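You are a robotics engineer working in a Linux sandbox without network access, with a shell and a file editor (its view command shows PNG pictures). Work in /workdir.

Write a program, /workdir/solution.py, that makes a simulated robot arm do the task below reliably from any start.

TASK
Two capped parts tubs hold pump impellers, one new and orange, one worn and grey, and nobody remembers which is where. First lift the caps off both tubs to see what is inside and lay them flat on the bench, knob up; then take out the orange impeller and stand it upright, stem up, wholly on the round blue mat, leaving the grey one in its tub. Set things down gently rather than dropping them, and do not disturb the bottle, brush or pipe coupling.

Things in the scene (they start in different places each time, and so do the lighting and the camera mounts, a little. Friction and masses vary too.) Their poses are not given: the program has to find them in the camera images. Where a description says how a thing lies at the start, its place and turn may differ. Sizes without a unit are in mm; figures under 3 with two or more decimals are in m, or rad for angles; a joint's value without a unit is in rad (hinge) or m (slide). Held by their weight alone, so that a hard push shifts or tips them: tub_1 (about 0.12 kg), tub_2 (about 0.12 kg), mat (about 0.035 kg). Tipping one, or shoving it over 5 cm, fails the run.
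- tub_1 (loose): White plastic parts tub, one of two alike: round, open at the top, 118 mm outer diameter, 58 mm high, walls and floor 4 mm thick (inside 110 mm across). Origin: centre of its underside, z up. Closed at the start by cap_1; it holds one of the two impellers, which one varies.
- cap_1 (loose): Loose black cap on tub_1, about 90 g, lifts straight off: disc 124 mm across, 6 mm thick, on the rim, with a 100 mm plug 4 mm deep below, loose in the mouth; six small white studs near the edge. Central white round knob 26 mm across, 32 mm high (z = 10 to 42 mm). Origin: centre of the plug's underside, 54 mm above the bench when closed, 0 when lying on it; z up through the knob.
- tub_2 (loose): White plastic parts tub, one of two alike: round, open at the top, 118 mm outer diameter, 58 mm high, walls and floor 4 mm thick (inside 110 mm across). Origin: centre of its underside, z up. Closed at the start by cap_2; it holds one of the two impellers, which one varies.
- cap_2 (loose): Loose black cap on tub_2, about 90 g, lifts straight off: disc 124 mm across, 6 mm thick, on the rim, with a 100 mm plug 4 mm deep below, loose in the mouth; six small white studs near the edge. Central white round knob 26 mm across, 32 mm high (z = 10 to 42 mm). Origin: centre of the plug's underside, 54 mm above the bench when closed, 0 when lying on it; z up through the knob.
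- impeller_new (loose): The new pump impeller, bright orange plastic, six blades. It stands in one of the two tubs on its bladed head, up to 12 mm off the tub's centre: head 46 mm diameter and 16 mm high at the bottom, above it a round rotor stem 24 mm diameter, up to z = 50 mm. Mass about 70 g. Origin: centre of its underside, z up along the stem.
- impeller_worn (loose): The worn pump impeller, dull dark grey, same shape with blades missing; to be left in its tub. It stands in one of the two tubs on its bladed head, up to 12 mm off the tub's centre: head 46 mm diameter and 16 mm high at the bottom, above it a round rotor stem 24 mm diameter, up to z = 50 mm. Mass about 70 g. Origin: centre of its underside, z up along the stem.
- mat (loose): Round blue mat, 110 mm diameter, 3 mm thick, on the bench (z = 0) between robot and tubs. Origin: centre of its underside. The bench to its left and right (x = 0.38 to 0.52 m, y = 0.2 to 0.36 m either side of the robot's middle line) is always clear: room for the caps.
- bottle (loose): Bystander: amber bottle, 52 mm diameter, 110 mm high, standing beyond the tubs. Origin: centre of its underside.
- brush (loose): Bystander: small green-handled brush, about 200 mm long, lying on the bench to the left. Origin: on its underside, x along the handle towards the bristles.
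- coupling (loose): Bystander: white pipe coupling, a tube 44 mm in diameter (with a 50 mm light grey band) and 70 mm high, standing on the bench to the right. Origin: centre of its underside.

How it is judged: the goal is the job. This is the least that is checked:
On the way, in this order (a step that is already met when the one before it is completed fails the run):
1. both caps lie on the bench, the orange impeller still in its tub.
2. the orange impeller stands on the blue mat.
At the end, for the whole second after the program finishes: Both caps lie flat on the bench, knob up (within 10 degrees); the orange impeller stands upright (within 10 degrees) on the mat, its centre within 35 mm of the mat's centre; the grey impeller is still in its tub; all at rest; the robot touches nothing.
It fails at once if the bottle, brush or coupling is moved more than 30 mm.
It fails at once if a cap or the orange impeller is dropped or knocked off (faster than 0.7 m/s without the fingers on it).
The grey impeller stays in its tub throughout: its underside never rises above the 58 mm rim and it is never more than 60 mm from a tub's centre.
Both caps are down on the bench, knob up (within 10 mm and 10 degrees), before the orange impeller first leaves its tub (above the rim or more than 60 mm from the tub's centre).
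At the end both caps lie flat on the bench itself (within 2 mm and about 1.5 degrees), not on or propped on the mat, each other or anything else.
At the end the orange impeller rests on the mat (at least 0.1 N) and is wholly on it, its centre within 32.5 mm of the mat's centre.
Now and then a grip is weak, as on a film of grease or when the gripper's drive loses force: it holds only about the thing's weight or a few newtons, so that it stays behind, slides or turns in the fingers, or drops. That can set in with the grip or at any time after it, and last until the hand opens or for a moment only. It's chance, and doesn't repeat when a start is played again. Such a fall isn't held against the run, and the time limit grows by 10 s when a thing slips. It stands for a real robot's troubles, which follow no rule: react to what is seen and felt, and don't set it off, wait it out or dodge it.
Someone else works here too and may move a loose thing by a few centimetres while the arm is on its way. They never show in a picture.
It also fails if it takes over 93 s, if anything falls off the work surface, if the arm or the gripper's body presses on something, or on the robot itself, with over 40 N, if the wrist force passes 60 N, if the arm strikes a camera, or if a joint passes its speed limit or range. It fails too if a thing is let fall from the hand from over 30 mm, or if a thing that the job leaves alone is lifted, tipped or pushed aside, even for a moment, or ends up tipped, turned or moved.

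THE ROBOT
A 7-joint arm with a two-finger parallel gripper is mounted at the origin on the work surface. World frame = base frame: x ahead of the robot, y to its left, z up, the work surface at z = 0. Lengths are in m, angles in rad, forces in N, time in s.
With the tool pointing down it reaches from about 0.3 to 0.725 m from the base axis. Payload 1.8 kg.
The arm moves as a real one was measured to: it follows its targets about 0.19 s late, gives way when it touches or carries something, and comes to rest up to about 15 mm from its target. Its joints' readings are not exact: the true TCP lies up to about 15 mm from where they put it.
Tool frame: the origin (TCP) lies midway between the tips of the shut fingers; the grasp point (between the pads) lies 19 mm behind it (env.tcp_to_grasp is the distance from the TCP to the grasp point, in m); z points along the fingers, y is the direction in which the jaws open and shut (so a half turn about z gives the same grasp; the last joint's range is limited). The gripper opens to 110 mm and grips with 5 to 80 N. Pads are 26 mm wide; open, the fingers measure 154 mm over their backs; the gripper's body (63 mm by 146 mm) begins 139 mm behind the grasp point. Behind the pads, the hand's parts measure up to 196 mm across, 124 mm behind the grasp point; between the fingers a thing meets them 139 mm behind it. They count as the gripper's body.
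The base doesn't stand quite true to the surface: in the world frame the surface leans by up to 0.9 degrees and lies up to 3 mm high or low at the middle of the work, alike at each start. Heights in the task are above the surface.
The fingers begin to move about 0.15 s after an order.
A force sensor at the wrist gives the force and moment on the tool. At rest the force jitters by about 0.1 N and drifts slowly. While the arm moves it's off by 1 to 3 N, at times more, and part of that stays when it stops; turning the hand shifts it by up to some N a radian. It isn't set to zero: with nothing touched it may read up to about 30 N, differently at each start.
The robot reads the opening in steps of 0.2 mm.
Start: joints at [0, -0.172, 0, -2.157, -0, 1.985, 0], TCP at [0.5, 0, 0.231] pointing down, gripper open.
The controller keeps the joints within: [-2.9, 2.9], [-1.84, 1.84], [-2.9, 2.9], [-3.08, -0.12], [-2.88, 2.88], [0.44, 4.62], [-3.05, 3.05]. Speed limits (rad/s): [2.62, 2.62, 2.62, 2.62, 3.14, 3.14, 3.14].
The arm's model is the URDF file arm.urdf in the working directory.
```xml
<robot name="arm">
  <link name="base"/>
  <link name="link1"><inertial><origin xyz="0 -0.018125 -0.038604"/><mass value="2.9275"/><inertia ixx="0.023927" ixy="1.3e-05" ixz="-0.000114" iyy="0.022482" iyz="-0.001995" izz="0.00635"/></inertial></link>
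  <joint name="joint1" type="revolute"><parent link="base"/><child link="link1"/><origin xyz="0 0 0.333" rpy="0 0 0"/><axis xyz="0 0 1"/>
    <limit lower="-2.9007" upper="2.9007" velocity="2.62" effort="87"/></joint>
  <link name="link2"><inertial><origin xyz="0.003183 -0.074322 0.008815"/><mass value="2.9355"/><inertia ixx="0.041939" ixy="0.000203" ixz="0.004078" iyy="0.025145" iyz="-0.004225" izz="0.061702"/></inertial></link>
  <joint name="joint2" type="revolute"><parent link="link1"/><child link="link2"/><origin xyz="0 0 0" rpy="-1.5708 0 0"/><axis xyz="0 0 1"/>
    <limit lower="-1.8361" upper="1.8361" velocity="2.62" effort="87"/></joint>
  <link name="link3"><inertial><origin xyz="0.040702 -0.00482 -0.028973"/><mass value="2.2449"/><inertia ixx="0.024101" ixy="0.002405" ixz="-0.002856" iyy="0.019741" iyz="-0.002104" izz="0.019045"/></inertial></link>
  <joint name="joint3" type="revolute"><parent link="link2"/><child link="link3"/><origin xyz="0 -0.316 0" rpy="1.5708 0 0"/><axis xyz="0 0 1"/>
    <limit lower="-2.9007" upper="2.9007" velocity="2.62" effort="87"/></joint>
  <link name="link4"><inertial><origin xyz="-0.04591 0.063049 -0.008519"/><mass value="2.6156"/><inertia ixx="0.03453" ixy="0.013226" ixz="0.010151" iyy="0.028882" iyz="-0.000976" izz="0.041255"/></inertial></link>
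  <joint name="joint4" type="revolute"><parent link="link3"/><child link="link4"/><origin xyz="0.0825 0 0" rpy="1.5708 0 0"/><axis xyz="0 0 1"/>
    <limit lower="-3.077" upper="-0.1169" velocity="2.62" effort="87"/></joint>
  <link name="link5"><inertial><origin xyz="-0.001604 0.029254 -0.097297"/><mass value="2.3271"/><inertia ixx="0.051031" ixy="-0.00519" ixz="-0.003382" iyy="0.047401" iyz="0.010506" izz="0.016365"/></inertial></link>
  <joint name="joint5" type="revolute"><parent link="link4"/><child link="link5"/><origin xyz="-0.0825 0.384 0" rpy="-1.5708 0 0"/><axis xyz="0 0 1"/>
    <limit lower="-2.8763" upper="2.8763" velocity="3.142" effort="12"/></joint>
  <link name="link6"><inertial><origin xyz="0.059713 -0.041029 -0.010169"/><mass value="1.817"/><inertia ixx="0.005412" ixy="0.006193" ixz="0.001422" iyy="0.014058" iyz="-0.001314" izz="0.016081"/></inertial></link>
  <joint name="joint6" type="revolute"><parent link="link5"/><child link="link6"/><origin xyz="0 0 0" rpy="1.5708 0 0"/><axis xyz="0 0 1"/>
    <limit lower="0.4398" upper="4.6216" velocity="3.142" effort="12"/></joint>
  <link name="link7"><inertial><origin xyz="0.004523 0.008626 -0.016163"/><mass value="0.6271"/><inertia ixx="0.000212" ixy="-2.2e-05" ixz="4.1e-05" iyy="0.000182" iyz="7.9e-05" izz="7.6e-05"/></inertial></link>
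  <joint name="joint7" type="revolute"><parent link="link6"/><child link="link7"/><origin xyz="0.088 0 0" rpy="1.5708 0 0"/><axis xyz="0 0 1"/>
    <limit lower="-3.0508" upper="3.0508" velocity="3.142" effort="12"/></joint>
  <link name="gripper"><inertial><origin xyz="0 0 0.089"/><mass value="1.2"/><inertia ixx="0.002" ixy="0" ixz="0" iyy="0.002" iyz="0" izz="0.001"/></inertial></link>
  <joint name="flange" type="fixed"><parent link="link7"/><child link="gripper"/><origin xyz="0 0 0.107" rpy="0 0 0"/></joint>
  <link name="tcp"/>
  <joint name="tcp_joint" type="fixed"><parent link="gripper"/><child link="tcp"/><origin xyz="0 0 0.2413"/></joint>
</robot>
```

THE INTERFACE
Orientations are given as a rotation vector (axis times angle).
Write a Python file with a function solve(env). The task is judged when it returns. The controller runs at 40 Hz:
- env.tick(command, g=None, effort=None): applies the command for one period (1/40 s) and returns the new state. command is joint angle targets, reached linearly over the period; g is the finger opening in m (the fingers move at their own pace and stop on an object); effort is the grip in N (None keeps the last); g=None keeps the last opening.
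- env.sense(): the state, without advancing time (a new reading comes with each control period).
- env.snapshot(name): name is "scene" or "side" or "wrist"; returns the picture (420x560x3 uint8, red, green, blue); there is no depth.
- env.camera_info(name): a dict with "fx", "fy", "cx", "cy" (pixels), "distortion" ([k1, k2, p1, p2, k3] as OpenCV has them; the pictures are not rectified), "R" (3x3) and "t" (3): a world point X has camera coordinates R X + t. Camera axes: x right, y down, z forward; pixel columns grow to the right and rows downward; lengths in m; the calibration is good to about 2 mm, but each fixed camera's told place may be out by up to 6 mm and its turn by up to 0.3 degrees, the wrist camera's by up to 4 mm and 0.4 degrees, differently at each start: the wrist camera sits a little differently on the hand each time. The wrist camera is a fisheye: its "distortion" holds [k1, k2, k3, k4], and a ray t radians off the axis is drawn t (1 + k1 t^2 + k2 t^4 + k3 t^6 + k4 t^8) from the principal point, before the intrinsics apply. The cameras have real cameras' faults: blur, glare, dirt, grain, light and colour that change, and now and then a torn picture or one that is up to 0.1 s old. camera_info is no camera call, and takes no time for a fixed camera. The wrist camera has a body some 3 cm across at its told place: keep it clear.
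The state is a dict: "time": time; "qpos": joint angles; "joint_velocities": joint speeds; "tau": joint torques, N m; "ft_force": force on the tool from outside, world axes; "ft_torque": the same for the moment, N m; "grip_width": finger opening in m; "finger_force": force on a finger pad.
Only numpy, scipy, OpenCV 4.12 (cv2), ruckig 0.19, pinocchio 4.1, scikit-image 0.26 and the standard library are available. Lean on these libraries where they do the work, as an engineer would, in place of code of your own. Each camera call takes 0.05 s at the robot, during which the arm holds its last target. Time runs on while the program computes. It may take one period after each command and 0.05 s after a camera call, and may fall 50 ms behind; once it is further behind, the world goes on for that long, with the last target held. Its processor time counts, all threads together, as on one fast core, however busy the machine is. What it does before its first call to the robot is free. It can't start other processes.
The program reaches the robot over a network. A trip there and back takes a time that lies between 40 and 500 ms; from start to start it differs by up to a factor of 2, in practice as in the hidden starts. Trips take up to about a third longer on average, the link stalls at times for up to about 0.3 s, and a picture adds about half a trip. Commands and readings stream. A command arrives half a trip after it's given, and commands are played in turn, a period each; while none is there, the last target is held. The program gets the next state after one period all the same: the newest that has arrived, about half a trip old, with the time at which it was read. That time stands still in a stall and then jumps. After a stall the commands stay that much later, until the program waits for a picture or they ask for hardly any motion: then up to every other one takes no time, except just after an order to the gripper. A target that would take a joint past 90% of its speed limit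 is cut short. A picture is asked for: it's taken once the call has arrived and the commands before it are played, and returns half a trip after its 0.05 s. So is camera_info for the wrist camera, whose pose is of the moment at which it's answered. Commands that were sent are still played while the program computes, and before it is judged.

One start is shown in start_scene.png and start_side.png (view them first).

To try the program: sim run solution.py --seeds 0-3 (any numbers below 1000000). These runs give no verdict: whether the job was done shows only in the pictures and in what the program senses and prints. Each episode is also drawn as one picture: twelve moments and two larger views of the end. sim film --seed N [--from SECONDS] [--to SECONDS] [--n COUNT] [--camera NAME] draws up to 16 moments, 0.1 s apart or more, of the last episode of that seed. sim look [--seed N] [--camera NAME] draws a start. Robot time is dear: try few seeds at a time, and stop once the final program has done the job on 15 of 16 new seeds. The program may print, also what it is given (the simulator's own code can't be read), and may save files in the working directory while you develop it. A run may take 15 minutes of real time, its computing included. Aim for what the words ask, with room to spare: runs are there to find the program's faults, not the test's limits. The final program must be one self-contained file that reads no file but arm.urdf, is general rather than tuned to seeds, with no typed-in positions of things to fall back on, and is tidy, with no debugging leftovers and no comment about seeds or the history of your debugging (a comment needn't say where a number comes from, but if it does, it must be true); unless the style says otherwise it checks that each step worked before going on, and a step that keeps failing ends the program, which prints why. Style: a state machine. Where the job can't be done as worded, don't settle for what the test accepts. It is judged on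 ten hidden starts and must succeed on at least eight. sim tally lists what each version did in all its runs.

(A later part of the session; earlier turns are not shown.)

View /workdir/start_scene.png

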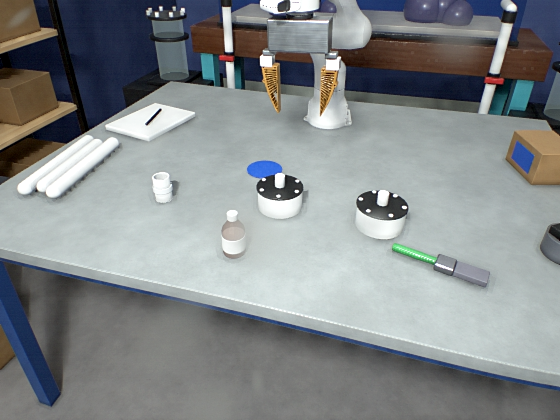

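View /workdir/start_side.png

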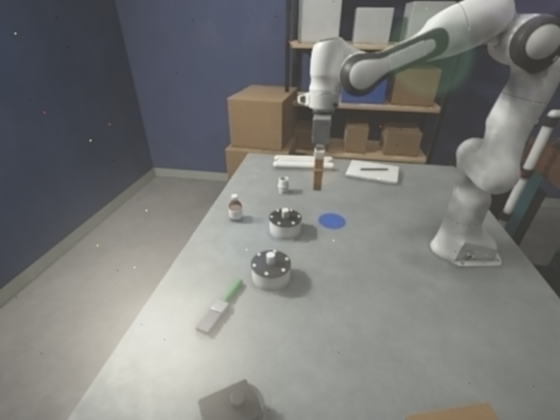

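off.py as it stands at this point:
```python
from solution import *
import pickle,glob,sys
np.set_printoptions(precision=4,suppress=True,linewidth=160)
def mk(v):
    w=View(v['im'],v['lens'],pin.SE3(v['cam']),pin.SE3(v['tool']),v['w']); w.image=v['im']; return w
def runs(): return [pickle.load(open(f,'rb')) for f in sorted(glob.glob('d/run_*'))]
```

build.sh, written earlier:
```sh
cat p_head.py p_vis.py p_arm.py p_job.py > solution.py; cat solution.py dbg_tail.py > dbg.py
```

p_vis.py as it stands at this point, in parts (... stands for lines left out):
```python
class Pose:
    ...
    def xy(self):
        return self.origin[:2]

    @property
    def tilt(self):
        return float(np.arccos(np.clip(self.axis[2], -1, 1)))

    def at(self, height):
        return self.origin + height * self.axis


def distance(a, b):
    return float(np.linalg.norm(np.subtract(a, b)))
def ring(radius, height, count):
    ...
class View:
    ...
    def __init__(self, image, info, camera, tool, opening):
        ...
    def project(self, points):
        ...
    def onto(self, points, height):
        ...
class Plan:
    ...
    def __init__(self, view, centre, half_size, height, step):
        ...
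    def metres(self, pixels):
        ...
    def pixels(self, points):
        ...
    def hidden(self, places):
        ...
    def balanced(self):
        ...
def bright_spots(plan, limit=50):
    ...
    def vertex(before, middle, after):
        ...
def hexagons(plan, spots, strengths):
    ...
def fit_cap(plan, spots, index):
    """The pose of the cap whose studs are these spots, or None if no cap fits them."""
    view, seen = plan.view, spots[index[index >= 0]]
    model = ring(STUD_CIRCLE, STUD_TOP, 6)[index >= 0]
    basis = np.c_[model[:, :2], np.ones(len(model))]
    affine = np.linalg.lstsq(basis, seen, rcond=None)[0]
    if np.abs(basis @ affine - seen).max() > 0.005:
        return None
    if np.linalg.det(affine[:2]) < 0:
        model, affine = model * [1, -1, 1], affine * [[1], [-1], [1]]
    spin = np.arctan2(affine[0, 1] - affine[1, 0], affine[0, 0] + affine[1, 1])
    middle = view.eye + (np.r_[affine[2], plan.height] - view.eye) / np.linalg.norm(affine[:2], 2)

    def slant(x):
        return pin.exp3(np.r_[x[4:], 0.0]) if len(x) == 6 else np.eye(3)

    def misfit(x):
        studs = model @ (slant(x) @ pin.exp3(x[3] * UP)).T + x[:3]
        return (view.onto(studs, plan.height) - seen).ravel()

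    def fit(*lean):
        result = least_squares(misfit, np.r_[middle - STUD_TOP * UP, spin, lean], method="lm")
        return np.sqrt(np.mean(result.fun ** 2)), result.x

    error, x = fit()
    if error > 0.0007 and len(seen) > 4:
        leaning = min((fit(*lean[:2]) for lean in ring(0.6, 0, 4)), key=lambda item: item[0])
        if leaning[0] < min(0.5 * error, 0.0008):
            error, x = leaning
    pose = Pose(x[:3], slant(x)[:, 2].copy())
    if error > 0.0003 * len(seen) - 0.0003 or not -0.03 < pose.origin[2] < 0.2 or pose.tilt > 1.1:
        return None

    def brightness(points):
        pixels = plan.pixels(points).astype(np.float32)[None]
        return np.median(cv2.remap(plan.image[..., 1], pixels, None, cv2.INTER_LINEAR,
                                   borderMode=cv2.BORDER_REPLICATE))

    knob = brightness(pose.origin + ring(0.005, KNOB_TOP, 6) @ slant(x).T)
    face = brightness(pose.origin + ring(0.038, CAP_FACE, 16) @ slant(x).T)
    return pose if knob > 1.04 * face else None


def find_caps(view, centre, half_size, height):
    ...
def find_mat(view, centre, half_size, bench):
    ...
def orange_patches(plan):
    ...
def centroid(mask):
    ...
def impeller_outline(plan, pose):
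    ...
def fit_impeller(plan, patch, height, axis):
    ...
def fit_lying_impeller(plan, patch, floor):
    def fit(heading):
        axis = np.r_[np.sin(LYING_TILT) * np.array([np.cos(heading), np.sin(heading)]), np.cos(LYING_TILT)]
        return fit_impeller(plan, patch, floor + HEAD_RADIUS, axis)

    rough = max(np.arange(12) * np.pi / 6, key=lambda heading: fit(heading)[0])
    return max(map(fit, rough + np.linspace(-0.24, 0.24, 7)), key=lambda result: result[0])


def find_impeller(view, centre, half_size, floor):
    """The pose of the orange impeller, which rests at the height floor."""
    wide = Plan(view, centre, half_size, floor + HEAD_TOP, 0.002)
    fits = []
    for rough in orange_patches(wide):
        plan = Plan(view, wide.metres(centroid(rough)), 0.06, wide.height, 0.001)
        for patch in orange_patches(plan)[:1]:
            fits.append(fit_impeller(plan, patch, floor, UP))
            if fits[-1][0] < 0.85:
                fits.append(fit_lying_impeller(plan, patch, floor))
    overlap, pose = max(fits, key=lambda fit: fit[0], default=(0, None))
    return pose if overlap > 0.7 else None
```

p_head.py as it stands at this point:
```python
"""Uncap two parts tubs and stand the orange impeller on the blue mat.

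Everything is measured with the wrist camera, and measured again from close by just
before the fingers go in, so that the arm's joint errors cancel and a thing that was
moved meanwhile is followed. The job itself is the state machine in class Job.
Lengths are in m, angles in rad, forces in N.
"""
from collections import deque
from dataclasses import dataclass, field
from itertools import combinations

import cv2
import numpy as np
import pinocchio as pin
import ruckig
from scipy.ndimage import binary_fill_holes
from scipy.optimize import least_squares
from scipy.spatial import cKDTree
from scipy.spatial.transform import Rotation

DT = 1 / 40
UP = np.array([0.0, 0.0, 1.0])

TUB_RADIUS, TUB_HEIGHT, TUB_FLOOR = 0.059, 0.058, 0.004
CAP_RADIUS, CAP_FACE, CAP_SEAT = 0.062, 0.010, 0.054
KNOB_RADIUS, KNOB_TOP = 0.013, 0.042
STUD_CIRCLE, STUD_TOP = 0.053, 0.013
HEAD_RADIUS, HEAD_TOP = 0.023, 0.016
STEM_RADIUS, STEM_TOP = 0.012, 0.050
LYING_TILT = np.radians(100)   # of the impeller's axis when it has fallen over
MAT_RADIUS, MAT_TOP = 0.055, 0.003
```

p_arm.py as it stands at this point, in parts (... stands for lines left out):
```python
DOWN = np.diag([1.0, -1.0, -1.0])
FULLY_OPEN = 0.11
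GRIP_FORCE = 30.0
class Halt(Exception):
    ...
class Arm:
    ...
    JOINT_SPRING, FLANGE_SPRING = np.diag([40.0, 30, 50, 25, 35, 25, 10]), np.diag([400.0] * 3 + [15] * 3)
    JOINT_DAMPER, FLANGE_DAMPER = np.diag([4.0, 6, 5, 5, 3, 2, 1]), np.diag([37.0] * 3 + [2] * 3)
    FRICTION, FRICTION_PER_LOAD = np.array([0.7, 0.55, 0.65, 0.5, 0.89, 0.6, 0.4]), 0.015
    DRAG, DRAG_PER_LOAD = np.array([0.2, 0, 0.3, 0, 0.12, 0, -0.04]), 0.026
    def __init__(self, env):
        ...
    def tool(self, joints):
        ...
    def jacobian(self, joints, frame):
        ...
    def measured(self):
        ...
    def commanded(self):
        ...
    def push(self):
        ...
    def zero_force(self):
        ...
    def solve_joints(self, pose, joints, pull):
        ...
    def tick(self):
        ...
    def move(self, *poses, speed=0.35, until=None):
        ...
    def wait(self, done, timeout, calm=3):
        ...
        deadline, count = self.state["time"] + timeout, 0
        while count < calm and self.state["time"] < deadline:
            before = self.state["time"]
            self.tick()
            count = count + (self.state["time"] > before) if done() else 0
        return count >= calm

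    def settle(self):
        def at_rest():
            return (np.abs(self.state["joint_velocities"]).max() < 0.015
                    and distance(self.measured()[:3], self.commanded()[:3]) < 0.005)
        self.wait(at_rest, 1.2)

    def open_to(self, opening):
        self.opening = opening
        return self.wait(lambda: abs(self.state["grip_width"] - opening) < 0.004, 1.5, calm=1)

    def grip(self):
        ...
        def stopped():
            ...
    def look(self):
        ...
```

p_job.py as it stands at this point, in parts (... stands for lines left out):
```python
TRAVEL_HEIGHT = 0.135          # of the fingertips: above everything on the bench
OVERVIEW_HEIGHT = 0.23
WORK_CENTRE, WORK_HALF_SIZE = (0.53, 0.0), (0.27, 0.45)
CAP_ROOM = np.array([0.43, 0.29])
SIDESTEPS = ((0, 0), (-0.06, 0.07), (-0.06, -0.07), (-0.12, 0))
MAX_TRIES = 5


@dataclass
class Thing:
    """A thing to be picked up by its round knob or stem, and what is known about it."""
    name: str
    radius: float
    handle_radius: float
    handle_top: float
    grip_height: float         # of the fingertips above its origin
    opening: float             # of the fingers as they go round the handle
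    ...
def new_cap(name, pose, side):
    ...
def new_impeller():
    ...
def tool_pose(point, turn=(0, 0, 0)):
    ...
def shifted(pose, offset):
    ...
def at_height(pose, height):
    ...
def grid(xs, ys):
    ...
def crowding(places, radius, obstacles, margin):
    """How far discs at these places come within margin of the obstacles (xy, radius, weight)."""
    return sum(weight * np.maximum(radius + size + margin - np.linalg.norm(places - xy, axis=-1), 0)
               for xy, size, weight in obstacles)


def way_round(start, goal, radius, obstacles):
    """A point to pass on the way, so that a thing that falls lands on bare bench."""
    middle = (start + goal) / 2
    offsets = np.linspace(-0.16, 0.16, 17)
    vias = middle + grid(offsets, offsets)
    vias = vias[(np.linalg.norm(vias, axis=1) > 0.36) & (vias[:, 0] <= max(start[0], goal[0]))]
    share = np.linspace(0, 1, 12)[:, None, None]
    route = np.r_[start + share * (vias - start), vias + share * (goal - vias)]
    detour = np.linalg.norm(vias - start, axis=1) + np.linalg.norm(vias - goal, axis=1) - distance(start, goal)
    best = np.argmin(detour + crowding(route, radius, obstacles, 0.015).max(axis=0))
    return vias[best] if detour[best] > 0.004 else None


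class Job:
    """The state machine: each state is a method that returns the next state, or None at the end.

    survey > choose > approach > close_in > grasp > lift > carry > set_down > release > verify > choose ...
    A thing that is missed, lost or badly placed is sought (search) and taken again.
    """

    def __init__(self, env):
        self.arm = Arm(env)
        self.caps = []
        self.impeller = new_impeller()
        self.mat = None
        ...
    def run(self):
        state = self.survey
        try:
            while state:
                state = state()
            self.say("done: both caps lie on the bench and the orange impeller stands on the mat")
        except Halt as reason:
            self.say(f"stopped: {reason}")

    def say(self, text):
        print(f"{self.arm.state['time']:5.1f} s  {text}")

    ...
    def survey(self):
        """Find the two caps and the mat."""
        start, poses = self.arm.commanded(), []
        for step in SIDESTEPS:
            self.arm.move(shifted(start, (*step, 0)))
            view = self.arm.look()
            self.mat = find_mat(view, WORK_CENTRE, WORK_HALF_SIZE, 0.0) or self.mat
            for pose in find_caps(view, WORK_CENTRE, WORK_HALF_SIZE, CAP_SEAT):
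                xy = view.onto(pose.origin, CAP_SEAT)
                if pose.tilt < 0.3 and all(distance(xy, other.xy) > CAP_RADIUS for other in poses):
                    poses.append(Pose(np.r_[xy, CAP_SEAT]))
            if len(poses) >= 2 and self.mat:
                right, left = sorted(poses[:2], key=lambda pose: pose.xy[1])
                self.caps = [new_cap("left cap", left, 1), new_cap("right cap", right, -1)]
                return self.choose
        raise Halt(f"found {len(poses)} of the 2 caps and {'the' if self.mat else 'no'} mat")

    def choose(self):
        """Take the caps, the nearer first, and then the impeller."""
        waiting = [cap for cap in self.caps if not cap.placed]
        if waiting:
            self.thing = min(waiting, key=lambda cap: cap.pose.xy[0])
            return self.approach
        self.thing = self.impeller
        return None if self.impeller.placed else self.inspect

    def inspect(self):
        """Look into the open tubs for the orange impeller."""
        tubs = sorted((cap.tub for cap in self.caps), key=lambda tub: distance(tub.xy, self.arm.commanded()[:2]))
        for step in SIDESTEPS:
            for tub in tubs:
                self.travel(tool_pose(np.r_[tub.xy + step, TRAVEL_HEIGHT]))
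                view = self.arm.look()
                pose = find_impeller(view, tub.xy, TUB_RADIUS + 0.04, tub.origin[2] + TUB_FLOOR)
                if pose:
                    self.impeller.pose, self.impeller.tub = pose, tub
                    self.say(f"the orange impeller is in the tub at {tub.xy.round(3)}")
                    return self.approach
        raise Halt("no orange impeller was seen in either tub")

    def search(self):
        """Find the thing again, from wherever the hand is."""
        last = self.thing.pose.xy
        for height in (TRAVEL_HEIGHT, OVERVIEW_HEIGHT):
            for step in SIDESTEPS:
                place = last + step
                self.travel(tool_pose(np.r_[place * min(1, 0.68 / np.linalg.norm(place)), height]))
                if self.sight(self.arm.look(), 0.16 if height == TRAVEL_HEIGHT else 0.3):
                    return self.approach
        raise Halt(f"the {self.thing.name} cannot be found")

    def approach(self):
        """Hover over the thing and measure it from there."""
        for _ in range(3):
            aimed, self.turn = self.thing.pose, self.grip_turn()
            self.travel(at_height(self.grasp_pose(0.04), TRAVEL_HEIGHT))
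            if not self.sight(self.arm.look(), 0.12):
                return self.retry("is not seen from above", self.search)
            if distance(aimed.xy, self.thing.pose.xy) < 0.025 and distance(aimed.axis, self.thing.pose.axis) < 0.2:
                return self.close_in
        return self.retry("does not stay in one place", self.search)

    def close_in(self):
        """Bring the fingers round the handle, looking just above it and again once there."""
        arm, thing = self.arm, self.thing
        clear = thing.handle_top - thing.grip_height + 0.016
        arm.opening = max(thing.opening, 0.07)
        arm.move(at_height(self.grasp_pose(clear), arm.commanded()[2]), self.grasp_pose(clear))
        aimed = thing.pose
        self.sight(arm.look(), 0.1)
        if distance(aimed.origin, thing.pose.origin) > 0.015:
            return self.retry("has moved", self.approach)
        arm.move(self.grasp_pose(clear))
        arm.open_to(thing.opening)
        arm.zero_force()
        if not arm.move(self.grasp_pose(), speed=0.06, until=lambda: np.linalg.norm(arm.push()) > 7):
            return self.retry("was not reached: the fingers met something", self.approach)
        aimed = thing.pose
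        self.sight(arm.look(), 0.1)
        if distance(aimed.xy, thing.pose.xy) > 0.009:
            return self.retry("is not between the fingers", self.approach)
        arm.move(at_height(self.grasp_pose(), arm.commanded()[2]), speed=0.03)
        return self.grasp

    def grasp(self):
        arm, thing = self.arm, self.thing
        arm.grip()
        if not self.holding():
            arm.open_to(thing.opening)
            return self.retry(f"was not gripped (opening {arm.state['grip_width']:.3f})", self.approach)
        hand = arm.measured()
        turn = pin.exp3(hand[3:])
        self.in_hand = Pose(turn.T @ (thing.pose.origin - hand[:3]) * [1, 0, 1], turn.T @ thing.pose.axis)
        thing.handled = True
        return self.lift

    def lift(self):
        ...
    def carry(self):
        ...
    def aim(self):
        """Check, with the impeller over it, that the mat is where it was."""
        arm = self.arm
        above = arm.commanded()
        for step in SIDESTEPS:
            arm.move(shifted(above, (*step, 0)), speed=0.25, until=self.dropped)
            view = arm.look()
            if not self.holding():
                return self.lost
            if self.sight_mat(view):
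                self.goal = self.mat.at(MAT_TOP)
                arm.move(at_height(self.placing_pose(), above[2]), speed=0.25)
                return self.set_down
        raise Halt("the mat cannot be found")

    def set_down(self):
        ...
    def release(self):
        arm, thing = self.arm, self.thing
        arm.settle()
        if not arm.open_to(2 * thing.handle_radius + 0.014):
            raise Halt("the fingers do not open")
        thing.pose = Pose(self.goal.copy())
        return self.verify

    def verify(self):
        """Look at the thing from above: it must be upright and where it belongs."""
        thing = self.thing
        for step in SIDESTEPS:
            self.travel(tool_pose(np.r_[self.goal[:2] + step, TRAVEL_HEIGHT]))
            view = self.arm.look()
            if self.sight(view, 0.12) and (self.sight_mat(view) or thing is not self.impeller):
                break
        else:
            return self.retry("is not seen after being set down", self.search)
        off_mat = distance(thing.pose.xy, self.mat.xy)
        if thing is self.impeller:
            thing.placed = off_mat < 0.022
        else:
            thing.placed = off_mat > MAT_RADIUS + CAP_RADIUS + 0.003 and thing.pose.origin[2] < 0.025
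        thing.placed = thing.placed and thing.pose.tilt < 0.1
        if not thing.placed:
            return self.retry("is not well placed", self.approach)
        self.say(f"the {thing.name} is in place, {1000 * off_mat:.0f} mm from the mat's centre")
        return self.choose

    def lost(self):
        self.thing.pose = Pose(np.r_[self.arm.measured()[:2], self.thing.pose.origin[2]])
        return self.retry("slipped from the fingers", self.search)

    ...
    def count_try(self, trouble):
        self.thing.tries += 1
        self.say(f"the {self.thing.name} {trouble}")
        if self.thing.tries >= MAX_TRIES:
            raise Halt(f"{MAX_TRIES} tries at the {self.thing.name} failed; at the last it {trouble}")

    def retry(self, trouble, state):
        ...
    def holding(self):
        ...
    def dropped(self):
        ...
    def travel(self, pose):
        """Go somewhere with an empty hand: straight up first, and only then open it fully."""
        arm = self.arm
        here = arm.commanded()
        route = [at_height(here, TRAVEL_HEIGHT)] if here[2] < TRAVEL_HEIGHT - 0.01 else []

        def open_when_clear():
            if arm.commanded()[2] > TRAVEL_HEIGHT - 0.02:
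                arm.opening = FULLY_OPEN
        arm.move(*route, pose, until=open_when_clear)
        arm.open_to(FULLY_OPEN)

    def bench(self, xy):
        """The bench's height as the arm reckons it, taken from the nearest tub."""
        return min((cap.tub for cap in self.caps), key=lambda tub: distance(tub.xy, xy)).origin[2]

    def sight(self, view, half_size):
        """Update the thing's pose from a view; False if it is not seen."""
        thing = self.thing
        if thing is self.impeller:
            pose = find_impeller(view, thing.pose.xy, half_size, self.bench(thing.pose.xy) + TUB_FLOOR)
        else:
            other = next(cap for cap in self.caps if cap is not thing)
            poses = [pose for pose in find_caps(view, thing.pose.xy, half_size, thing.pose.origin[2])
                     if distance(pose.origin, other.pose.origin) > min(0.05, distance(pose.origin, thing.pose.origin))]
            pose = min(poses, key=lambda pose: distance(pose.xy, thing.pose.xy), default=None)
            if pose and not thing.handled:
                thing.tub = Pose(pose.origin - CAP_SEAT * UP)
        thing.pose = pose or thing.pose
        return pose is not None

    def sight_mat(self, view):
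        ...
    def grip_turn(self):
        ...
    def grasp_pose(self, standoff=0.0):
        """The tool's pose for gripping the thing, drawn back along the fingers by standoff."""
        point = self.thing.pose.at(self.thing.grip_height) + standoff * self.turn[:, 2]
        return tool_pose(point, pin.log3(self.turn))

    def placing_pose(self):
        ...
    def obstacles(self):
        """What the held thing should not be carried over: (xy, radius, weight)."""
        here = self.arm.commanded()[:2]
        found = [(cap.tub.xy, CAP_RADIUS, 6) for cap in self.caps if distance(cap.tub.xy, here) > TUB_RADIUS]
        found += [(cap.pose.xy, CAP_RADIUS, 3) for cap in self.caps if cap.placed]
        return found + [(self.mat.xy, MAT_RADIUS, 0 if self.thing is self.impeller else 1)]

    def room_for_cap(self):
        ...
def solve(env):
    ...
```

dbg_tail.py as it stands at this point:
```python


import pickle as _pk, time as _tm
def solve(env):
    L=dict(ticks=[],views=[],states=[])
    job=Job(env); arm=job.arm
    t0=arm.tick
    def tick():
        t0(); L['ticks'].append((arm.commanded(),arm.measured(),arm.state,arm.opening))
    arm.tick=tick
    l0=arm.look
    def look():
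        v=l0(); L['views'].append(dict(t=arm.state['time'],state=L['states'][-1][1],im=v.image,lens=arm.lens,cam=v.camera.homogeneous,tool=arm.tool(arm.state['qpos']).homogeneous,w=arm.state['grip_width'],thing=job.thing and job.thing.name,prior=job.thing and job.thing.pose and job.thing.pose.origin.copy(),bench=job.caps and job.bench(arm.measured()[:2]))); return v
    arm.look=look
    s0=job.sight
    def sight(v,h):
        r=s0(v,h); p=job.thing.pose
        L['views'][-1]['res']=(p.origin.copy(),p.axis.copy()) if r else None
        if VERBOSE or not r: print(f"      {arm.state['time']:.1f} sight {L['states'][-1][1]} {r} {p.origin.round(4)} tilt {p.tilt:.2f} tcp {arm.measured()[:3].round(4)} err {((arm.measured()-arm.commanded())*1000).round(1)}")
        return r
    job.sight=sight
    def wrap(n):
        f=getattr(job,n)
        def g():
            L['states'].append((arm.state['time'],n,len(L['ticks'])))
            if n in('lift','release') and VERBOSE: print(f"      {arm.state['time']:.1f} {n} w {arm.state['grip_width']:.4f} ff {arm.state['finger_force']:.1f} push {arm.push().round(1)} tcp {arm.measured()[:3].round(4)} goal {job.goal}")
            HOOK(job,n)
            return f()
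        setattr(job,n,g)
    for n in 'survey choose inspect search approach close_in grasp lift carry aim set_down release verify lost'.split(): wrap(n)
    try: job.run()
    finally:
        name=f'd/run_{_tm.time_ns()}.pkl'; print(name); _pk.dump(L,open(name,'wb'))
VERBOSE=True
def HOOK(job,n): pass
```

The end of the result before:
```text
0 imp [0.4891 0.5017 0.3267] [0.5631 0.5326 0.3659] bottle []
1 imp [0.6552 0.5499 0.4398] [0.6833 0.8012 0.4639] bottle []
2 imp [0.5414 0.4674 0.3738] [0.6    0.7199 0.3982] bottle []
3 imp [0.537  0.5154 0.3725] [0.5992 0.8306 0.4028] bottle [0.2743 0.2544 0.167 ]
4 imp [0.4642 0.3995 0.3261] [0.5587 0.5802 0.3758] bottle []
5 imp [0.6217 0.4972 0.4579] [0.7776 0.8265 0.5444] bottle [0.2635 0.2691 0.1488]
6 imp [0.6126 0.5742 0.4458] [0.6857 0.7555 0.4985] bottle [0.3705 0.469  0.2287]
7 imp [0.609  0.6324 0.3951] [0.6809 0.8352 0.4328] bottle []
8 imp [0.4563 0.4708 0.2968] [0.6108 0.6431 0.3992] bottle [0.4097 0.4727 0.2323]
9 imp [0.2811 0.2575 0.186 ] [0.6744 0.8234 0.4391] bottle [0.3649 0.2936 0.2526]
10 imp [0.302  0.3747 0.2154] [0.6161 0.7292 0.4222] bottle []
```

```bash
cd /workdir; python3 - <<'E'
s=open('p_vis.py').read()
a=s.index("def find_impeller")
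s=s[:a]+'''def find_impeller(view, centre, half_size, floor, may_lie):
    """The pose of the orange impeller, which rests at the height floor."""
    wide = Plan(view, centre, half_size, floor + HEAD_TOP, 0.002)
    found = []
    for rough in orange_patches(wide):
        plan = Plan(view, wide.metres(centroid(rough)), 0.06, wide.height, 0.001)
        for patch in orange_patches(plan)[:1]:
            red, green, _ = plan.balanced()[patch].T
            redness = np.median(1 - green / np.maximum(red, 0.01))
            overlap, pose = fit_impeller(plan, patch, floor, UP)
            # The amber bottle can have the outline of a lying impeller, but it is less red.
            if overlap < 0.8 and may_lie and redness > 0.27:
                overlap, pose = max((overlap, pose), fit_lying_impeller(plan, patch, floor), key=itemgetter(0))
            if overlap > 0.72:
                found.append((redness, pose))
    return max(found, key=itemgetter(0), default=(0, None))[1]
'''
s=s.replace("key=lambda result: result[0]","key=itemgetter(0)").replace("key=lambda item: item[0]","key=itemgetter(0)")
s=s.replace('''    def at(self, height):''','''    @property
    def lying(self):
        return self.tilt > 1.3

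    def at(self, height):''')
open('p_vis.py','w').write(s)
s=open('p_head.py').read()
s=s.replace("import combinations\n","import combinations\nfrom operator import itemgetter\n")
open('p_head.py','w').write(s)

s=open('p_arm.py').read()
s=s.replace('''    def settle(self):
        def at_rest():
            return (np.abs(self.state["joint_velocities"]).max() < 0.015
                    and distance(self.measured()[:3], self.commanded()[:3]) < 0.005)
        self.wait(at_rest, 1.2)
''','''    def still(self):
        return np.abs(self.state["joint_velocities"]).max() < 0.015

    def settle(self):
        self.wait(lambda: self.still() and distance(self.measured()[:3], self.commanded()[:3]) < 0.005, 1.2)

    def lower(self, pose, speed, force, abort):
        """Go down towards the pose; True on contact, which is a push that also holds the arm up."""
        while not abort():
            self.zero_force()
            if self.move(pose, speed=speed, until=lambda: abort() or self.push()[2] > force):
                self.settle()
            else:
                self.wait(self.still, 0.6, calm=2)
            if self.measured()[2] - self.commanded()[2] > 0.005:
                return True
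            if distance(self.commanded()[:3], pose[:3]) < 0.001:
                break
        return False
''')
open('p_arm.py','w').write(s)
E
cat > p_job.py <<'E'


# ---------------------------------------------------------------- the job

TRAVEL_HEIGHT = 0.135          # of the fingertips: above everything on the bench
OVERVIEW_HEIGHT = 0.23
WORK_CENTRE, WORK_HALF_SIZE = (0.53, 0.0), (0.27, 0.45)
CAP_ROOM = np.array([0.43, 0.29])   # the room for the caps, to the left of the mat and mirrored to its right
SIDESTEPS = ((0, 0), (-0.06, 0.07), (-0.06, -0.07), (-0.12, 0))   # other viewpoints, against glare and cover
RIGHTING_TILT = np.radians(72)      # of the hand: brings a lying impeller well past its tipping point
MAX_TRIES = 5


@dataclass
class Thing:
    """A thing to be picked up by its round knob or stem, and what is known about it."""
    name: str
    radius: float
    handle_radius: float
    handle_top: float
    grip_height: float         # of the fingertips above its origin
    opening: float             # of the fingers as they go round the handle
    carry_height: float        # of its underside above the bench
    pose: Pose = None
    tub: Pose = None
    side: int = 0
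    handled: bool = False
    placed: bool = False
    tries: int = 0


def new_cap(name, pose, side):
    tub = Pose(pose.origin - CAP_SEAT * UP)
    return Thing(name, CAP_RADIUS, KNOB_RADIUS, KNOB_TOP, CAP_FACE + 0.008, 0.08, 0.10, pose, tub, side)


def new_impeller():
    return Thing("orange impeller", HEAD_RADIUS, STEM_RADIUS, STEM_TOP, HEAD_TOP + 0.008, 0.046, 0.083)


def tool_pose(point, turn=(0, 0, 0)):
    return np.r_[point, turn]


def shifted(pose, offset):
    return pose + np.r_[offset, 0, 0, 0]


def at_height(pose, height):
    return shifted(pose, (height - pose[2]) * UP)


def bearing(vector):
    return np.arctan2(vector[1], vector[0])


def wrapped(angle, period):
    return (angle + period / 2) % period - period / 2


def yaw_and_pitch(yaw, pitch):
    return Rotation.from_euler("ZY", [yaw, pitch]).as_rotvec()


def grid(xs, ys):
    return np.stack(np.meshgrid(xs, ys), axis=-1).reshape(-1, 2)


def crowding(places, radius, obstacles, margin):
    """How far discs at these places come within margin of the obstacles (xy, radius, weight)."""
    return sum(weight * np.maximum(radius + size + margin - np.linalg.norm(places - xy, axis=-1), 0)
               for xy, size, weight in obstacles)


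def way_round(start, goal, radius, obstacles):
    """A point to pass so as to keep over bare bench, or None if the straight way is best."""
    offsets = np.linspace(-0.16, 0.16, 17)
    vias = (start + goal) / 2 + grid(offsets, offsets)
    vias = vias[(np.linalg.norm(vias, axis=1) > 0.36) & (vias[:, 0] <= max(start[0], goal[0]))]
    share = np.linspace(0, 1, 12)[:, None, None]
    route = np.r_[start + share * (vias - start), vias + share * (goal - vias)]
    detour = np.linalg.norm(vias - start, axis=1) + np.linalg.norm(vias - goal, axis=1) - distance(start, goal)
    best = np.argmin(detour + crowding(route, radius, obstacles, 0.015).max(axis=0))
    return vias[best] if detour[best] > 0.004 else None


def righting_yaw(place, tubs):
    """Which way to point the tilted hand at a place: clear of the tubs, the wrist clear of the base."""
    yaws = bearing(place) + np.linspace(-np.pi / 2, np.pi / 2, 19)
    back = -np.c_[np.cos(yaws), np.sin(yaws)]
    obstacles = [(tub.xy, TUB_RADIUS, 1) for tub in tubs]
    cost = sum(crowding(place + length * back, radius, obstacles, 0.03)
               for length, radius in ((0.06, 0.03), (0.15, 0.09), (0.24, 0.06)))
    wrist_reach = np.linalg.norm(place + 0.33 * back, axis=1)
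    return yaws[np.argmin(cost + 10 * np.maximum(0.38 - wrist_reach, 0) + 0.1 * np.abs(wrist_reach - 0.45))]


class Job:
    """The state machine: each state is a method that returns the next state, or None at the end.

    survey > choose (> inspect) > approach > close_in > grasp > lift > carry (> aim) > set_down
    > release > verify > choose ... A thing that is missed or badly placed is approached again;
    one that is weakly held is put back first, and one that is lost is searched for.
    """

    def __init__(self, env):
        self.arm = Arm(env)
        self.caps = []
        self.impeller = new_impeller()
        self.mat = None
        self.thing = None          # what is being worked on
        self.turn = np.zeros(3)    # the hand's turn for gripping it, then for setting it down
        self.gripped_at = None     # the tool's pose as it was gripped
        self.in_hand = None        # its pose in the hand
        self.held_at = None        # where the hand last felt it
        self.goal = None           # where its origin is to go
        self.blocked = []          # places where a cap could not be set down

    def run(self):
        state = self.survey
        try:
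            while state:
                state = state()
            self.say("done: both caps lie on the bench and the orange impeller stands on the mat")
        except Halt as reason:
            self.say(f"stopped: {reason}")

    # ---- states

    def survey(self):
        """Find the two caps and the mat."""
        start, poses = self.arm.commanded(), []
        for step in SIDESTEPS:
            self.arm.move(shifted(start, (*step, 0)))
            view = self.arm.look()
            self.mat = find_mat(view, WORK_CENTRE, WORK_HALF_SIZE, 0.0) or self.mat
            for pose in find_caps(view, WORK_CENTRE, WORK_HALF_SIZE, CAP_SEAT):
                xy = view.onto(pose.origin, CAP_SEAT)
                if pose.tilt < 0.3 and all(distance(xy, other.xy) > CAP_RADIUS for other in poses):
                    poses.append(Pose(np.r_[xy, CAP_SEAT]))
            if len(poses) >= 2 and self.mat:
                right, left = sorted(poses[:2], key=lambda pose: pose.xy[1])
                self.caps = [new_cap("left cap", left, 1), new_cap("right cap", right, -1)]
                return self.choose
        raise Halt(f"found {len(poses)} of the 2 caps and {'the' if self.mat else 'no'} mat")

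    def choose(self):
        """Take the caps, the nearer first, and then the impeller."""
        waiting = [cap for cap in self.caps if not cap.placed]
        if waiting:
            self.thing = min(waiting, key=lambda cap: cap.pose.xy[0])
            return self.approach
        self.thing = self.impeller
        return None if self.impeller.placed else self.inspect

    def inspect(self):
        """Look into the open tubs for the orange impeller."""
        here = self.arm.commanded()[:2]
        for step in SIDESTEPS:
            for tub in sorted(self.tubs(), key=lambda tub: distance(tub.xy, here)):
                self.travel(tool_pose(np.r_[tub.xy + step, TRAVEL_HEIGHT]))
                pose = find_impeller(self.arm.look(), tub.xy, TUB_RADIUS + 0.04, tub.origin[2] + TUB_FLOOR, False)
                if pose:
                    self.impeller.pose, self.impeller.tub = pose, tub
                    self.say(f"the orange impeller is in the tub at {tub.xy.round(3)}")
                    return self.approach
        raise Halt("no orange impeller was seen in either tub")

    def search(self):
        """Look for the thing where it was last known, in its tub, and then from higher up."""
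        last = self.thing.pose.xy
        views = [(last, TRAVEL_HEIGHT), (self.thing.tub.xy, TRAVEL_HEIGHT)]
        for place, height in views + [(last + step, OVERVIEW_HEIGHT) for step in SIDESTEPS]:
            reach = np.linalg.norm(place)
            self.travel(tool_pose(np.r_[place * np.clip(reach, 0.35, 0.68) / reach, height]))
            if self.sight(self.arm.look(), 0.28):
                return self.approach
        raise Halt(f"the {self.thing.name} cannot be found")

    def approach(self):
        """Hover over the thing and measure it from there."""
        thing, steps = self.thing, list(SIDESTEPS)
        for _ in range(6):
            aimed, self.turn = thing.pose, self.grip_turn()
            self.travel(at_height(shifted(self.grasp_pose(0.04), (*steps[0], 0)), TRAVEL_HEIGHT))
            if not self.sight(self.arm.look(), 0.12):
                steps.pop(0)
                if not steps:
                    break
            elif distance(aimed.xy, thing.pose.xy) < 0.025 and distance(aimed.axis, thing.pose.axis) < 0.2:
                return self.close_in
        return self.retry("could not be measured from above", self.search)

    def close_in(self):
        """Bring the fingers round the handle, looking just above it and again once there."""
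        arm, thing = self.arm, self.thing
        clear = 0.06 if thing.pose.lying else thing.handle_top - thing.grip_height + 0.016
        arm.opening = max(thing.opening, 0.07)
        arm.move(at_height(self.grasp_pose(clear), arm.commanded()[2]), self.grasp_pose(clear))
        if self.strayed(0.015):
            return self.retry("has moved", self.approach)
        arm.move(self.grasp_pose(clear))
        arm.open_to(thing.opening)
        arm.zero_force()
        if not arm.move(self.grasp_pose(), speed=0.06, until=lambda: np.linalg.norm(arm.push()) > 7):
            return self.retry("was not reached: the fingers met something", self.approach)
        if self.strayed(0.01):
            return self.retry("is not between the fingers", self.approach)
        arm.move(at_height(self.grasp_pose(), arm.commanded()[2]), speed=0.03)
        return self.grasp

    def grasp(self):
        arm, thing = self.arm, self.thing
        arm.grip()
        if not self.holding():
            arm.open_to(thing.opening)
            return self.retry("was not gripped", self.approach)
        hand = arm.measured()
        into_hand = np.diag([1, 0, 1]) @ pin.exp3(-hand[3:])   # the jaws centre and square it
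        axis = into_hand @ thing.pose.axis
        self.in_hand = Pose(into_hand @ (thing.pose.origin - hand[:3]), axis / np.linalg.norm(axis))
        self.gripped_at, self.held_at = arm.commanded(), hand[:2]
        thing.handled = True
        return self.lift

    def lift(self):
        arm, thing = self.arm, self.thing
        underside = thing.pose.origin[2] - thing.radius * np.sin(thing.pose.tilt)
        rise = max(self.bench(thing.pose.xy) + thing.carry_height - underside, 0.035)
        if arm.move(shifted(self.gripped_at, rise * UP), speed=0.15, until=self.dropped):
            arm.settle()
        if self.dropped():
            return self.lost
        return self.carry if arm.state["finger_force"] > 0.3 * GRIP_FORCE else self.put_back

    def put_back(self):
        """Return a weakly held thing to where it was, to grip it afresh."""
        self.arm.lower(self.gripped_at, 0.08, 5, self.dropped)
        self.let_go()
        return self.retry("was held too weakly to be carried", self.approach)

    def carry(self):
        """Carry the thing to above its place."""
        arm, thing = self.arm, self.thing
        self.goal = self.mat.at(MAT_TOP) if thing is self.impeller else self.room_for_cap()
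        if self.in_hand.lying:
            self.turn = righting_yaw(self.goal[:2], self.tubs()) * UP
        else:
            self.turn = Rotation.align_vectors(UP, self.in_hand.axis)[0].as_rotvec()
        start = arm.commanded()
        above = at_height(self.placing_pose(), start[2])
        via = way_round(start[:2], above[:2], thing.radius, self.obstacles())
        route = [above] if via is None else [np.r_[via, (start[2:] + above[2:]) / 2], above]
        if not arm.move(*route, speed=0.25, until=self.dropped):
            return self.lost
        return self.aim if thing is self.impeller else self.set_down

    def aim(self):
        """Measure the mat with the impeller over it, and turn a lying impeller stem up."""
        arm = self.arm
        above = arm.commanded()
        for step in SIDESTEPS:
            arm.move(shifted(above, (*step, 0)), speed=0.25, until=self.dropped)
            seen = self.sight_mat(arm.look())
            if self.dropped():
                return self.lost
            if seen:
                break
        else:
            raise Halt("the mat cannot be found")
        self.goal = self.mat.at(MAT_TOP)
        if self.in_hand.lying:
            self.turn = yaw_and_pitch(self.turn[2], -RIGHTING_TILT)
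        if not arm.move(at_height(self.placing_pose(), above[2]), speed=0.25, until=self.dropped):
            return self.lost
        if self.in_hand.lying:
            arm.settle()
        return self.set_down

    def set_down(self):
        """Lower the thing until the arm feels the surface."""
        arm = self.arm
        above, final = arm.commanded(), self.placing_pose()
        touched = (arm.lower(shifted(final, 0.02 * UP), 0.12, 7, self.dropped)
                   or arm.lower(shifted(final, -0.03 * UP), 0.03, 3, self.dropped))
        if self.dropped():
            return self.lost
        height = arm.measured()[2]
        if not touched or height > final[2] + 0.033:
            self.blocked.append(self.goal[:2])
            arm.move(above, speed=0.15)
            return self.retry("did not meet the surface where it should be", self.carry)
        arm.move(at_height(final, height - 0.001), speed=0.08)
        return self.release

    def release(self):
        self.arm.settle()
        self.let_go()
        self.thing.pose = Pose(self.goal.copy())
        return self.verify

    def verify(self):
        """Look at the thing from above: it must be upright and where it belongs."""
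        thing = self.thing
        for step in SIDESTEPS:
            self.travel(tool_pose(np.r_[self.goal[:2] + step, TRAVEL_HEIGHT]))
            view = self.arm.look()
            if self.sight(view, 0.12) and (self.sight_mat(view) or thing is not self.impeller):
                break
        else:
            return self.retry("is not seen after being set down", self.search)
        from_mat = distance(thing.pose.xy, self.mat.xy)
        if thing is self.impeller:
            in_place = from_mat < MAT_RADIUS - HEAD_RADIUS - 0.01
        else:
            in_place = from_mat > MAT_RADIUS + CAP_RADIUS + 0.003 and thing.pose.origin[2] < 0.025
        if not in_place or thing.pose.tilt > 0.1:
            return self.retry("is not well placed", self.approach)
        thing.placed = True
        self.say(f"the {thing.name} is in place, {1000 * from_mat:.0f} mm from the mat's centre")
        return self.choose

    def lost(self):
        self.thing.pose = Pose(np.r_[self.held_at, self.thing.pose.origin[2]])
        return self.retry("slipped from the fingers", self.search)

    # ---- acting and feeling

    def say(self, text):
        print(f"{self.arm.state['time']:5.1f} s  {text}")

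    def retry(self, trouble, state):
        self.thing.tries += 1
        if self.thing.tries >= MAX_TRIES:
            raise Halt(f"{MAX_TRIES} tries at the {self.thing.name} failed; at the last it {trouble}")
        self.say(f"the {self.thing.name} {trouble}")
        return state

    def holding(self):
        return abs(self.arm.state["grip_width"] - 2 * self.thing.handle_radius) < 0.009

    def dropped(self):
        """Whether the carried thing is gone; notes where it was last felt."""
        if self.holding():
            self.held_at = self.arm.measured()[:2]
        return not self.holding()

    def let_go(self):
        """Open only a little, so that fingertips resting on the thing do not drag it."""
        if not self.arm.open_to(2 * self.thing.handle_radius + 0.014):
            raise Halt("the fingers do not open")

    def travel(self, pose):
        """Go somewhere with an empty hand: straight up first, and only then open it fully."""
        arm = self.arm
        here = arm.commanded()
        route = [at_height(here, TRAVEL_HEIGHT)] if here[2] < TRAVEL_HEIGHT - 0.01 else []

        def open_when_clear():
            if arm.commanded()[2] > TRAVEL_HEIGHT - 0.02:
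                arm.opening = FULLY_OPEN
        arm.move(*route, pose, until=open_when_clear)
        arm.open_to(FULLY_OPEN)

    # ---- keeping track of things

    def tubs(self):
        return [cap.tub for cap in self.caps]

    def nearest_tub(self, xy):
        return min(self.tubs(), key=lambda tub: distance(tub.xy, xy))

    def bench(self, xy):
        """The bench's height as the arm reckons it, taken from the nearest tub."""
        return self.nearest_tub(xy).origin[2]

    def sight(self, view, half_size, may_have_fallen=True):
        """Update the thing's pose from a view; False if it is not seen."""
        thing = self.thing
        if thing is self.impeller:
            may_lie = thing.pose.lying or thing.handled and may_have_fallen
            pose = find_impeller(view, thing.pose.xy, half_size, self.bench(thing.pose.xy) + TUB_FLOOR, may_lie)
        else:
            other = next(cap for cap in self.caps if cap is not thing).pose
            poses = [pose for pose in find_caps(view, thing.pose.xy, half_size, thing.pose.origin[2])
                     if distance(pose.origin, other.origin) > min(0.05, distance(pose.origin, thing.pose.origin))]
            pose = min(poses, key=lambda pose: distance(pose.xy, thing.pose.xy), default=None)
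            if pose and not thing.handled:
                thing.tub = Pose(pose.origin - CAP_SEAT * UP)
        thing.pose = pose or thing.pose
        return pose is not None

    def strayed(self, limit):
        """Look again from close by; True if the handle is not where it was thought to be."""
        thing = self.thing
        before = thing.pose
        self.sight(self.arm.look(), 0.1, may_have_fallen=False)
        if thing.pose.lying != before.lying:   # half hidden by the fingers, its outline misleads
            thing.pose = before
        return distance(before.at(thing.grip_height), thing.pose.at(thing.grip_height)) > limit

    def sight_mat(self, view):
        pose = find_mat(view, self.mat.xy, 0.14, self.bench(self.mat.xy))
        self.mat = pose or self.mat
        return pose is not None

    # ---- planning

    def grip_turn(self):
        """Turn the jaws across the way a thing leans or lies, or along a tub's wall that it is near."""
        pose = self.thing.pose
        if pose.lying:   # stem towards the camera, which is then uppermost when the hand tilts
            ahead = bearing(pose.xy)
            return (ahead + np.clip(wrapped(bearing(pose.axis) - ahead, 2 * np.pi), -2.9, 2.9)) * UP
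        if pose.tilt > 0.1:
            yaw = wrapped(bearing(pose.axis), np.pi)
            return yaw_and_pitch(yaw, min(pose.tilt, 0.7) * np.cos(bearing(pose.axis) - yaw))
        offset = pose.xy - self.nearest_tub(pose.xy).xy
        if self.thing is self.impeller and abs(offset[1]) > 0.006 and np.linalg.norm(offset) < 2 * TUB_RADIUS:
            return wrapped(bearing(offset), np.pi) * UP
        return np.zeros(3)

    def grasp_pose(self, standoff=0.0):
        """The tool's pose for gripping the thing, drawn back along the fingers by standoff."""
        pose = self.thing.pose
        tips = pose.at((HEAD_TOP + STEM_TOP) / 2) - 0.01 * UP if pose.lying else pose.at(self.thing.grip_height)
        return tool_pose(tips + standoff * pin.exp3(self.turn)[:, 2], self.turn)

    def placing_pose(self):
        """The tool's pose at which the held thing touches down on the goal."""
        turn = pin.exp3(self.turn)
        on_edge = self.thing.radius * np.linalg.norm((turn @ self.in_hand.axis)[:2])
        return tool_pose(self.goal + on_edge * UP - turn @ self.in_hand.origin, self.turn)

    def obstacles(self):
        """What the held thing should not be carried over: (xy, radius, weight)."""
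        here = self.arm.commanded()[:2]
        found = [(tub.xy, CAP_RADIUS, 6) for tub in self.tubs() if distance(tub.xy, here) > TUB_RADIUS]
        found += [(cap.pose.xy, CAP_RADIUS, 3) for cap in self.caps if cap.placed]
        return found + [(self.mat.xy, MAT_RADIUS, 0 if self.thing is self.impeller else 1)]

    def room_for_cap(self):
        """The place nearest the room set aside for this cap that is well clear of the tubs and the mat."""
        mirror = np.array([1, self.thing.side])
        places = grid(np.linspace(0.33, 0.46, 14), np.linspace(0.24, 0.39, 16)) * mirror
        taken = [tub.xy for tub in self.tubs()] + [self.mat.xy] + self.blocked
        cost = crowding(places, CAP_RADIUS, [(xy, CAP_RADIUS, 4) for xy in taken], 0.04)
        best = places[np.argmin(cost + np.linalg.norm(places - CAP_ROOM * mirror, axis=1))]
        return np.r_[best, self.bench(best)]


def solve(env):
    Job(env).run()
E
sed -i 's/def sight(v,h):/def sight(v,h,**k):/; s/r=s0(v,h);/r=s0(v,h,**k);/; s/verify lost/verify lost put_back/' dbg_tail.py; sh build.sh
cat > t8.py <<'E'
from off import *
np.set_printoptions(precision=2)
lens=runs()[0]['views'][0]['lens']
class Env:
    def __init__(s): s.q=np.array([0,-0.172,0,-2.157,0,1.985,0]); s.t=0; s.arm=None; s.vmax=0; s.prev=s.q; s.margin=9
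    def sense(s): return dict(time=s.t,qpos=s.q,joint_velocities=np.zeros(7),ft_force=np.zeros(3),grip_width=.11)
    def camera_info(s,n): return lens
    def tick(s,c,g,e):
        s.t+=DT; s.vmax=max(s.vmax,np.abs(s.arm.rates).max()); s.q=s.arm.joints; s.margin=min(s.margin,(s.q-s.arm.low).min(),(s.arm.high-s.q).min()); return s.sense()
for mat,tubs in [((.42,.03),[(.68,.12),(.69,-.13)]),((.574,.084),[(.61,-.11),(.53,.23)]),((.42,.155),[(.61,-.21),(.66,0)]),((.444,-.133),[(.54,0),(.467,.224)]),((.554,-.108),[(.68,.07),(.567,-.225)]),((.555,.024),[(.53,.21),(.58,-.1)]),((.53,-.16),[(.63,-.02),(.57,.16)])]:
  for y0 in (-2.9,2.9):
    e=Env(); a=Arm(e); e.arm=a; mat=np.array(mat); h=righting_yaw(mat,[Pose(np.r_[t,0]) for t in tubs])
    try:
        a.move(tool_pose(np.r_[tubs[0],.135],(bearing(tubs[0])+y0)*UP)); a.move(tool_pose(np.r_[mat,.095],h*UP),speed=.25)
        T=yaw_and_pitch(h,-RIGHTING_TILT); a.move(tool_pose(np.r_[mat,.095],T)); a.move(tool_pose(np.r_[mat,.04],T)); q=a.joints.copy(); a.tool(q)
        P=[a.data.oMi[i].translation.copy() for i in (4,6,7)]
        a.move(tool_pose(np.r_[mat,.135],T),tool_pose(np.r_[mat,.135]))
        print(mat,round(h,2),q,P,'v',round(e.vmax,2),'m',round(e.margin,2),'t',round(e.t,1),a.joints)
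    except Halt as x: print(mat,h,x,a.joints)
E
python3 t8.py | sed s/array//g
```

```text
[0.42 0.03] -1.15 [ 0.46  0.52  0.37 -2.36 -1.2   1.62  2.93] [([0.19, 0.13, 0.57]), ([0.28, 0.3 , 0.23]), ([0.28, 0.33, 0.15])] v 1.8 m 0.07 t 9.0 [ 1.25 -0.72 -1.11 -2.51 -0.71  2.02  0.62]
[0.42 0.03] -1.15 [ 0.41  0.53  0.41 -2.36 -1.22  1.6   2.94] [([0.19, 0.12, 0.57]), ([0.28, 0.3 , 0.23]), ([0.28, 0.33, 0.15])] v 1.8 m 0.06 t 11.5 [ 1.25 -0.71 -1.11 -2.51 -0.71  2.03  0.62]
[0.57 0.08] 0.84 [-0.39  0.44  0.04 -2.46  1.86  1.98 -2.91] [([ 0.2 , -0.08,  0.58]), ([ 0.36, -0.13,  0.23]), ([ 0.35, -0.16,  0.15])] v 1.8 m 0.09 t 11.4 [-0.02  0.15  0.15 -2.02  0.01  2.17 -0.43]
[0.57 0.08] 0.84 [-0.39  0.44  0.04 -2.46  1.86  1.98 -2.91] [([ 0.2 , -0.08,  0.58]), ([ 0.36, -0.13,  0.23]), ([ 0.35, -0.16,  0.15])] v 1.8 m 0.09 t 9.4 [-0.02  0.15  0.15 -2.02  0.01  2.17 -0.43]
[0.42 0.15] 1.58 [-0.22  0.52 -0.14 -2.31  1.17  1.7  -2.87] [([ 0.22, -0.06,  0.57]), ([ 0.4 , -0.15,  0.23]), ([ 0.42, -0.18,  0.15])] v 1.8 m 0.13 t 12.2 [-1.04 -0.87  1.26 -2.41  0.87  1.9  -0.3 ]
[0.42 0.15] 1.58 [-0.25  0.52 -0.12 -2.31  1.16  1.71 -2.86] [([ 0.22, -0.06,  0.57]), ([ 0.4 , -0.15,  0.23]), ([ 0.42, -0.18,  0.15])] v 1.8 m 0.12 t 9.1 [-1.04 -0.87  1.26 -2.41  0.87  1.9  -0.3 ]
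[ 0.44 -0.13] 0.93 [-0.66  0.56 -0.33 -2.27  1.25  1.62 -2.87] [([ 0.17, -0.16,  0.56]), ([ 0.24, -0.36,  0.23]), ([ 0.25, -0.4 ,  0.15])] v 1.8 m 0.1 t 11.1 [-1.19 -0.28  0.88 -2.42  0.27  2.22 -0.5 ]
[ 0.44 -0.13] 0.93 [-0.67  0.56 -0.32 -2.27  1.25  1.62 -2.87] [([ 0.17, -0.17,  0.56]), ([ 0.24, -0.36,  0.23]), ([ 0.25, -0.4 ,  0.15])] v 1.8 m 0.1 t 9.6 [-1.19 -0.29  0.88 -2.42  0.28  2.22 -0.5 ]
[ 0.55 -0.11] -1.07 [ 0.43  0.49 -0.06 -2.36 -1.6   1.94  2.84] [([0.2 , 0.09, 0.57]), ([0.38, 0.15, 0.23]), ([0.39, 0.18, 0.15])] v 1.8 m 0.16 t 9.3 [ 0.29  0.12 -0.48 -2.08  0.07  2.19  0.45]
[ 0.55 -0.11] -1.07 [ 0.42  0.49 -0.06 -2.36 -1.6   1.94  2.84] [([0.2 , 0.09, 0.57]), ([0.38, 0.15, 0.23]), ([0.39, 0.18, 0.15])] v 1.8 m 0.16 t 11.4 [ 0.28  0.12 -0.48 -2.08  0.07  2.19  0.45]
[0.56 0.02] -0.83 [ 0.48  0.49  0.13 -2.38 -1.64  1.85  2.85] [([0.19, 0.11, 0.57]), ([0.33, 0.23, 0.23]), ([0.33, 0.27, 0.15])] v 1.8 m 0.09 t 9.1 [ 0.25  0.08 -0.21 -2.11  0.02  2.2   0.4 ]
[0.56 0.02] -0.83 [ 0.49  0.49  0.13 -2.38 -1.64  1.86  2.85] [([0.19, 0.11, 0.57]), ([0.33, 0.23, 0.23]), ([0.33, 0.27, 0.15])] v 1.8 m 0.13 t 11.7 [ 0.25  0.08 -0.21 -2.11  0.02  2.2   0.4 ]
[ 0.53 -0.16] 0.58 [-0.61  0.49 -0.25 -2.39  1.66  1.8  -2.85] [([ 0.17, -0.14,  0.57]), ([ 0.26, -0.31,  0.23]), ([ 0.25, -0.34,  0.15])] v 1.8 m 0.15 t 11.0 [-0.34  0.08  0.04 -2.12 -0.    2.2  -0.38]
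[ 0.53 -0.16] 0.58 [-0.62  0.49 -0.25 -2.39  1.66  1.8  -2.85] [([ 0.17, -0.14,  0.57]), ([ 0.26, -0.31,  0.23]), ([ 0.25, -0.34,  0.15])] v 1.8 m 0.15 t 9.9 [-0.34  0.08  0.04 -2.12 -0.    2.2  -0.38]
```

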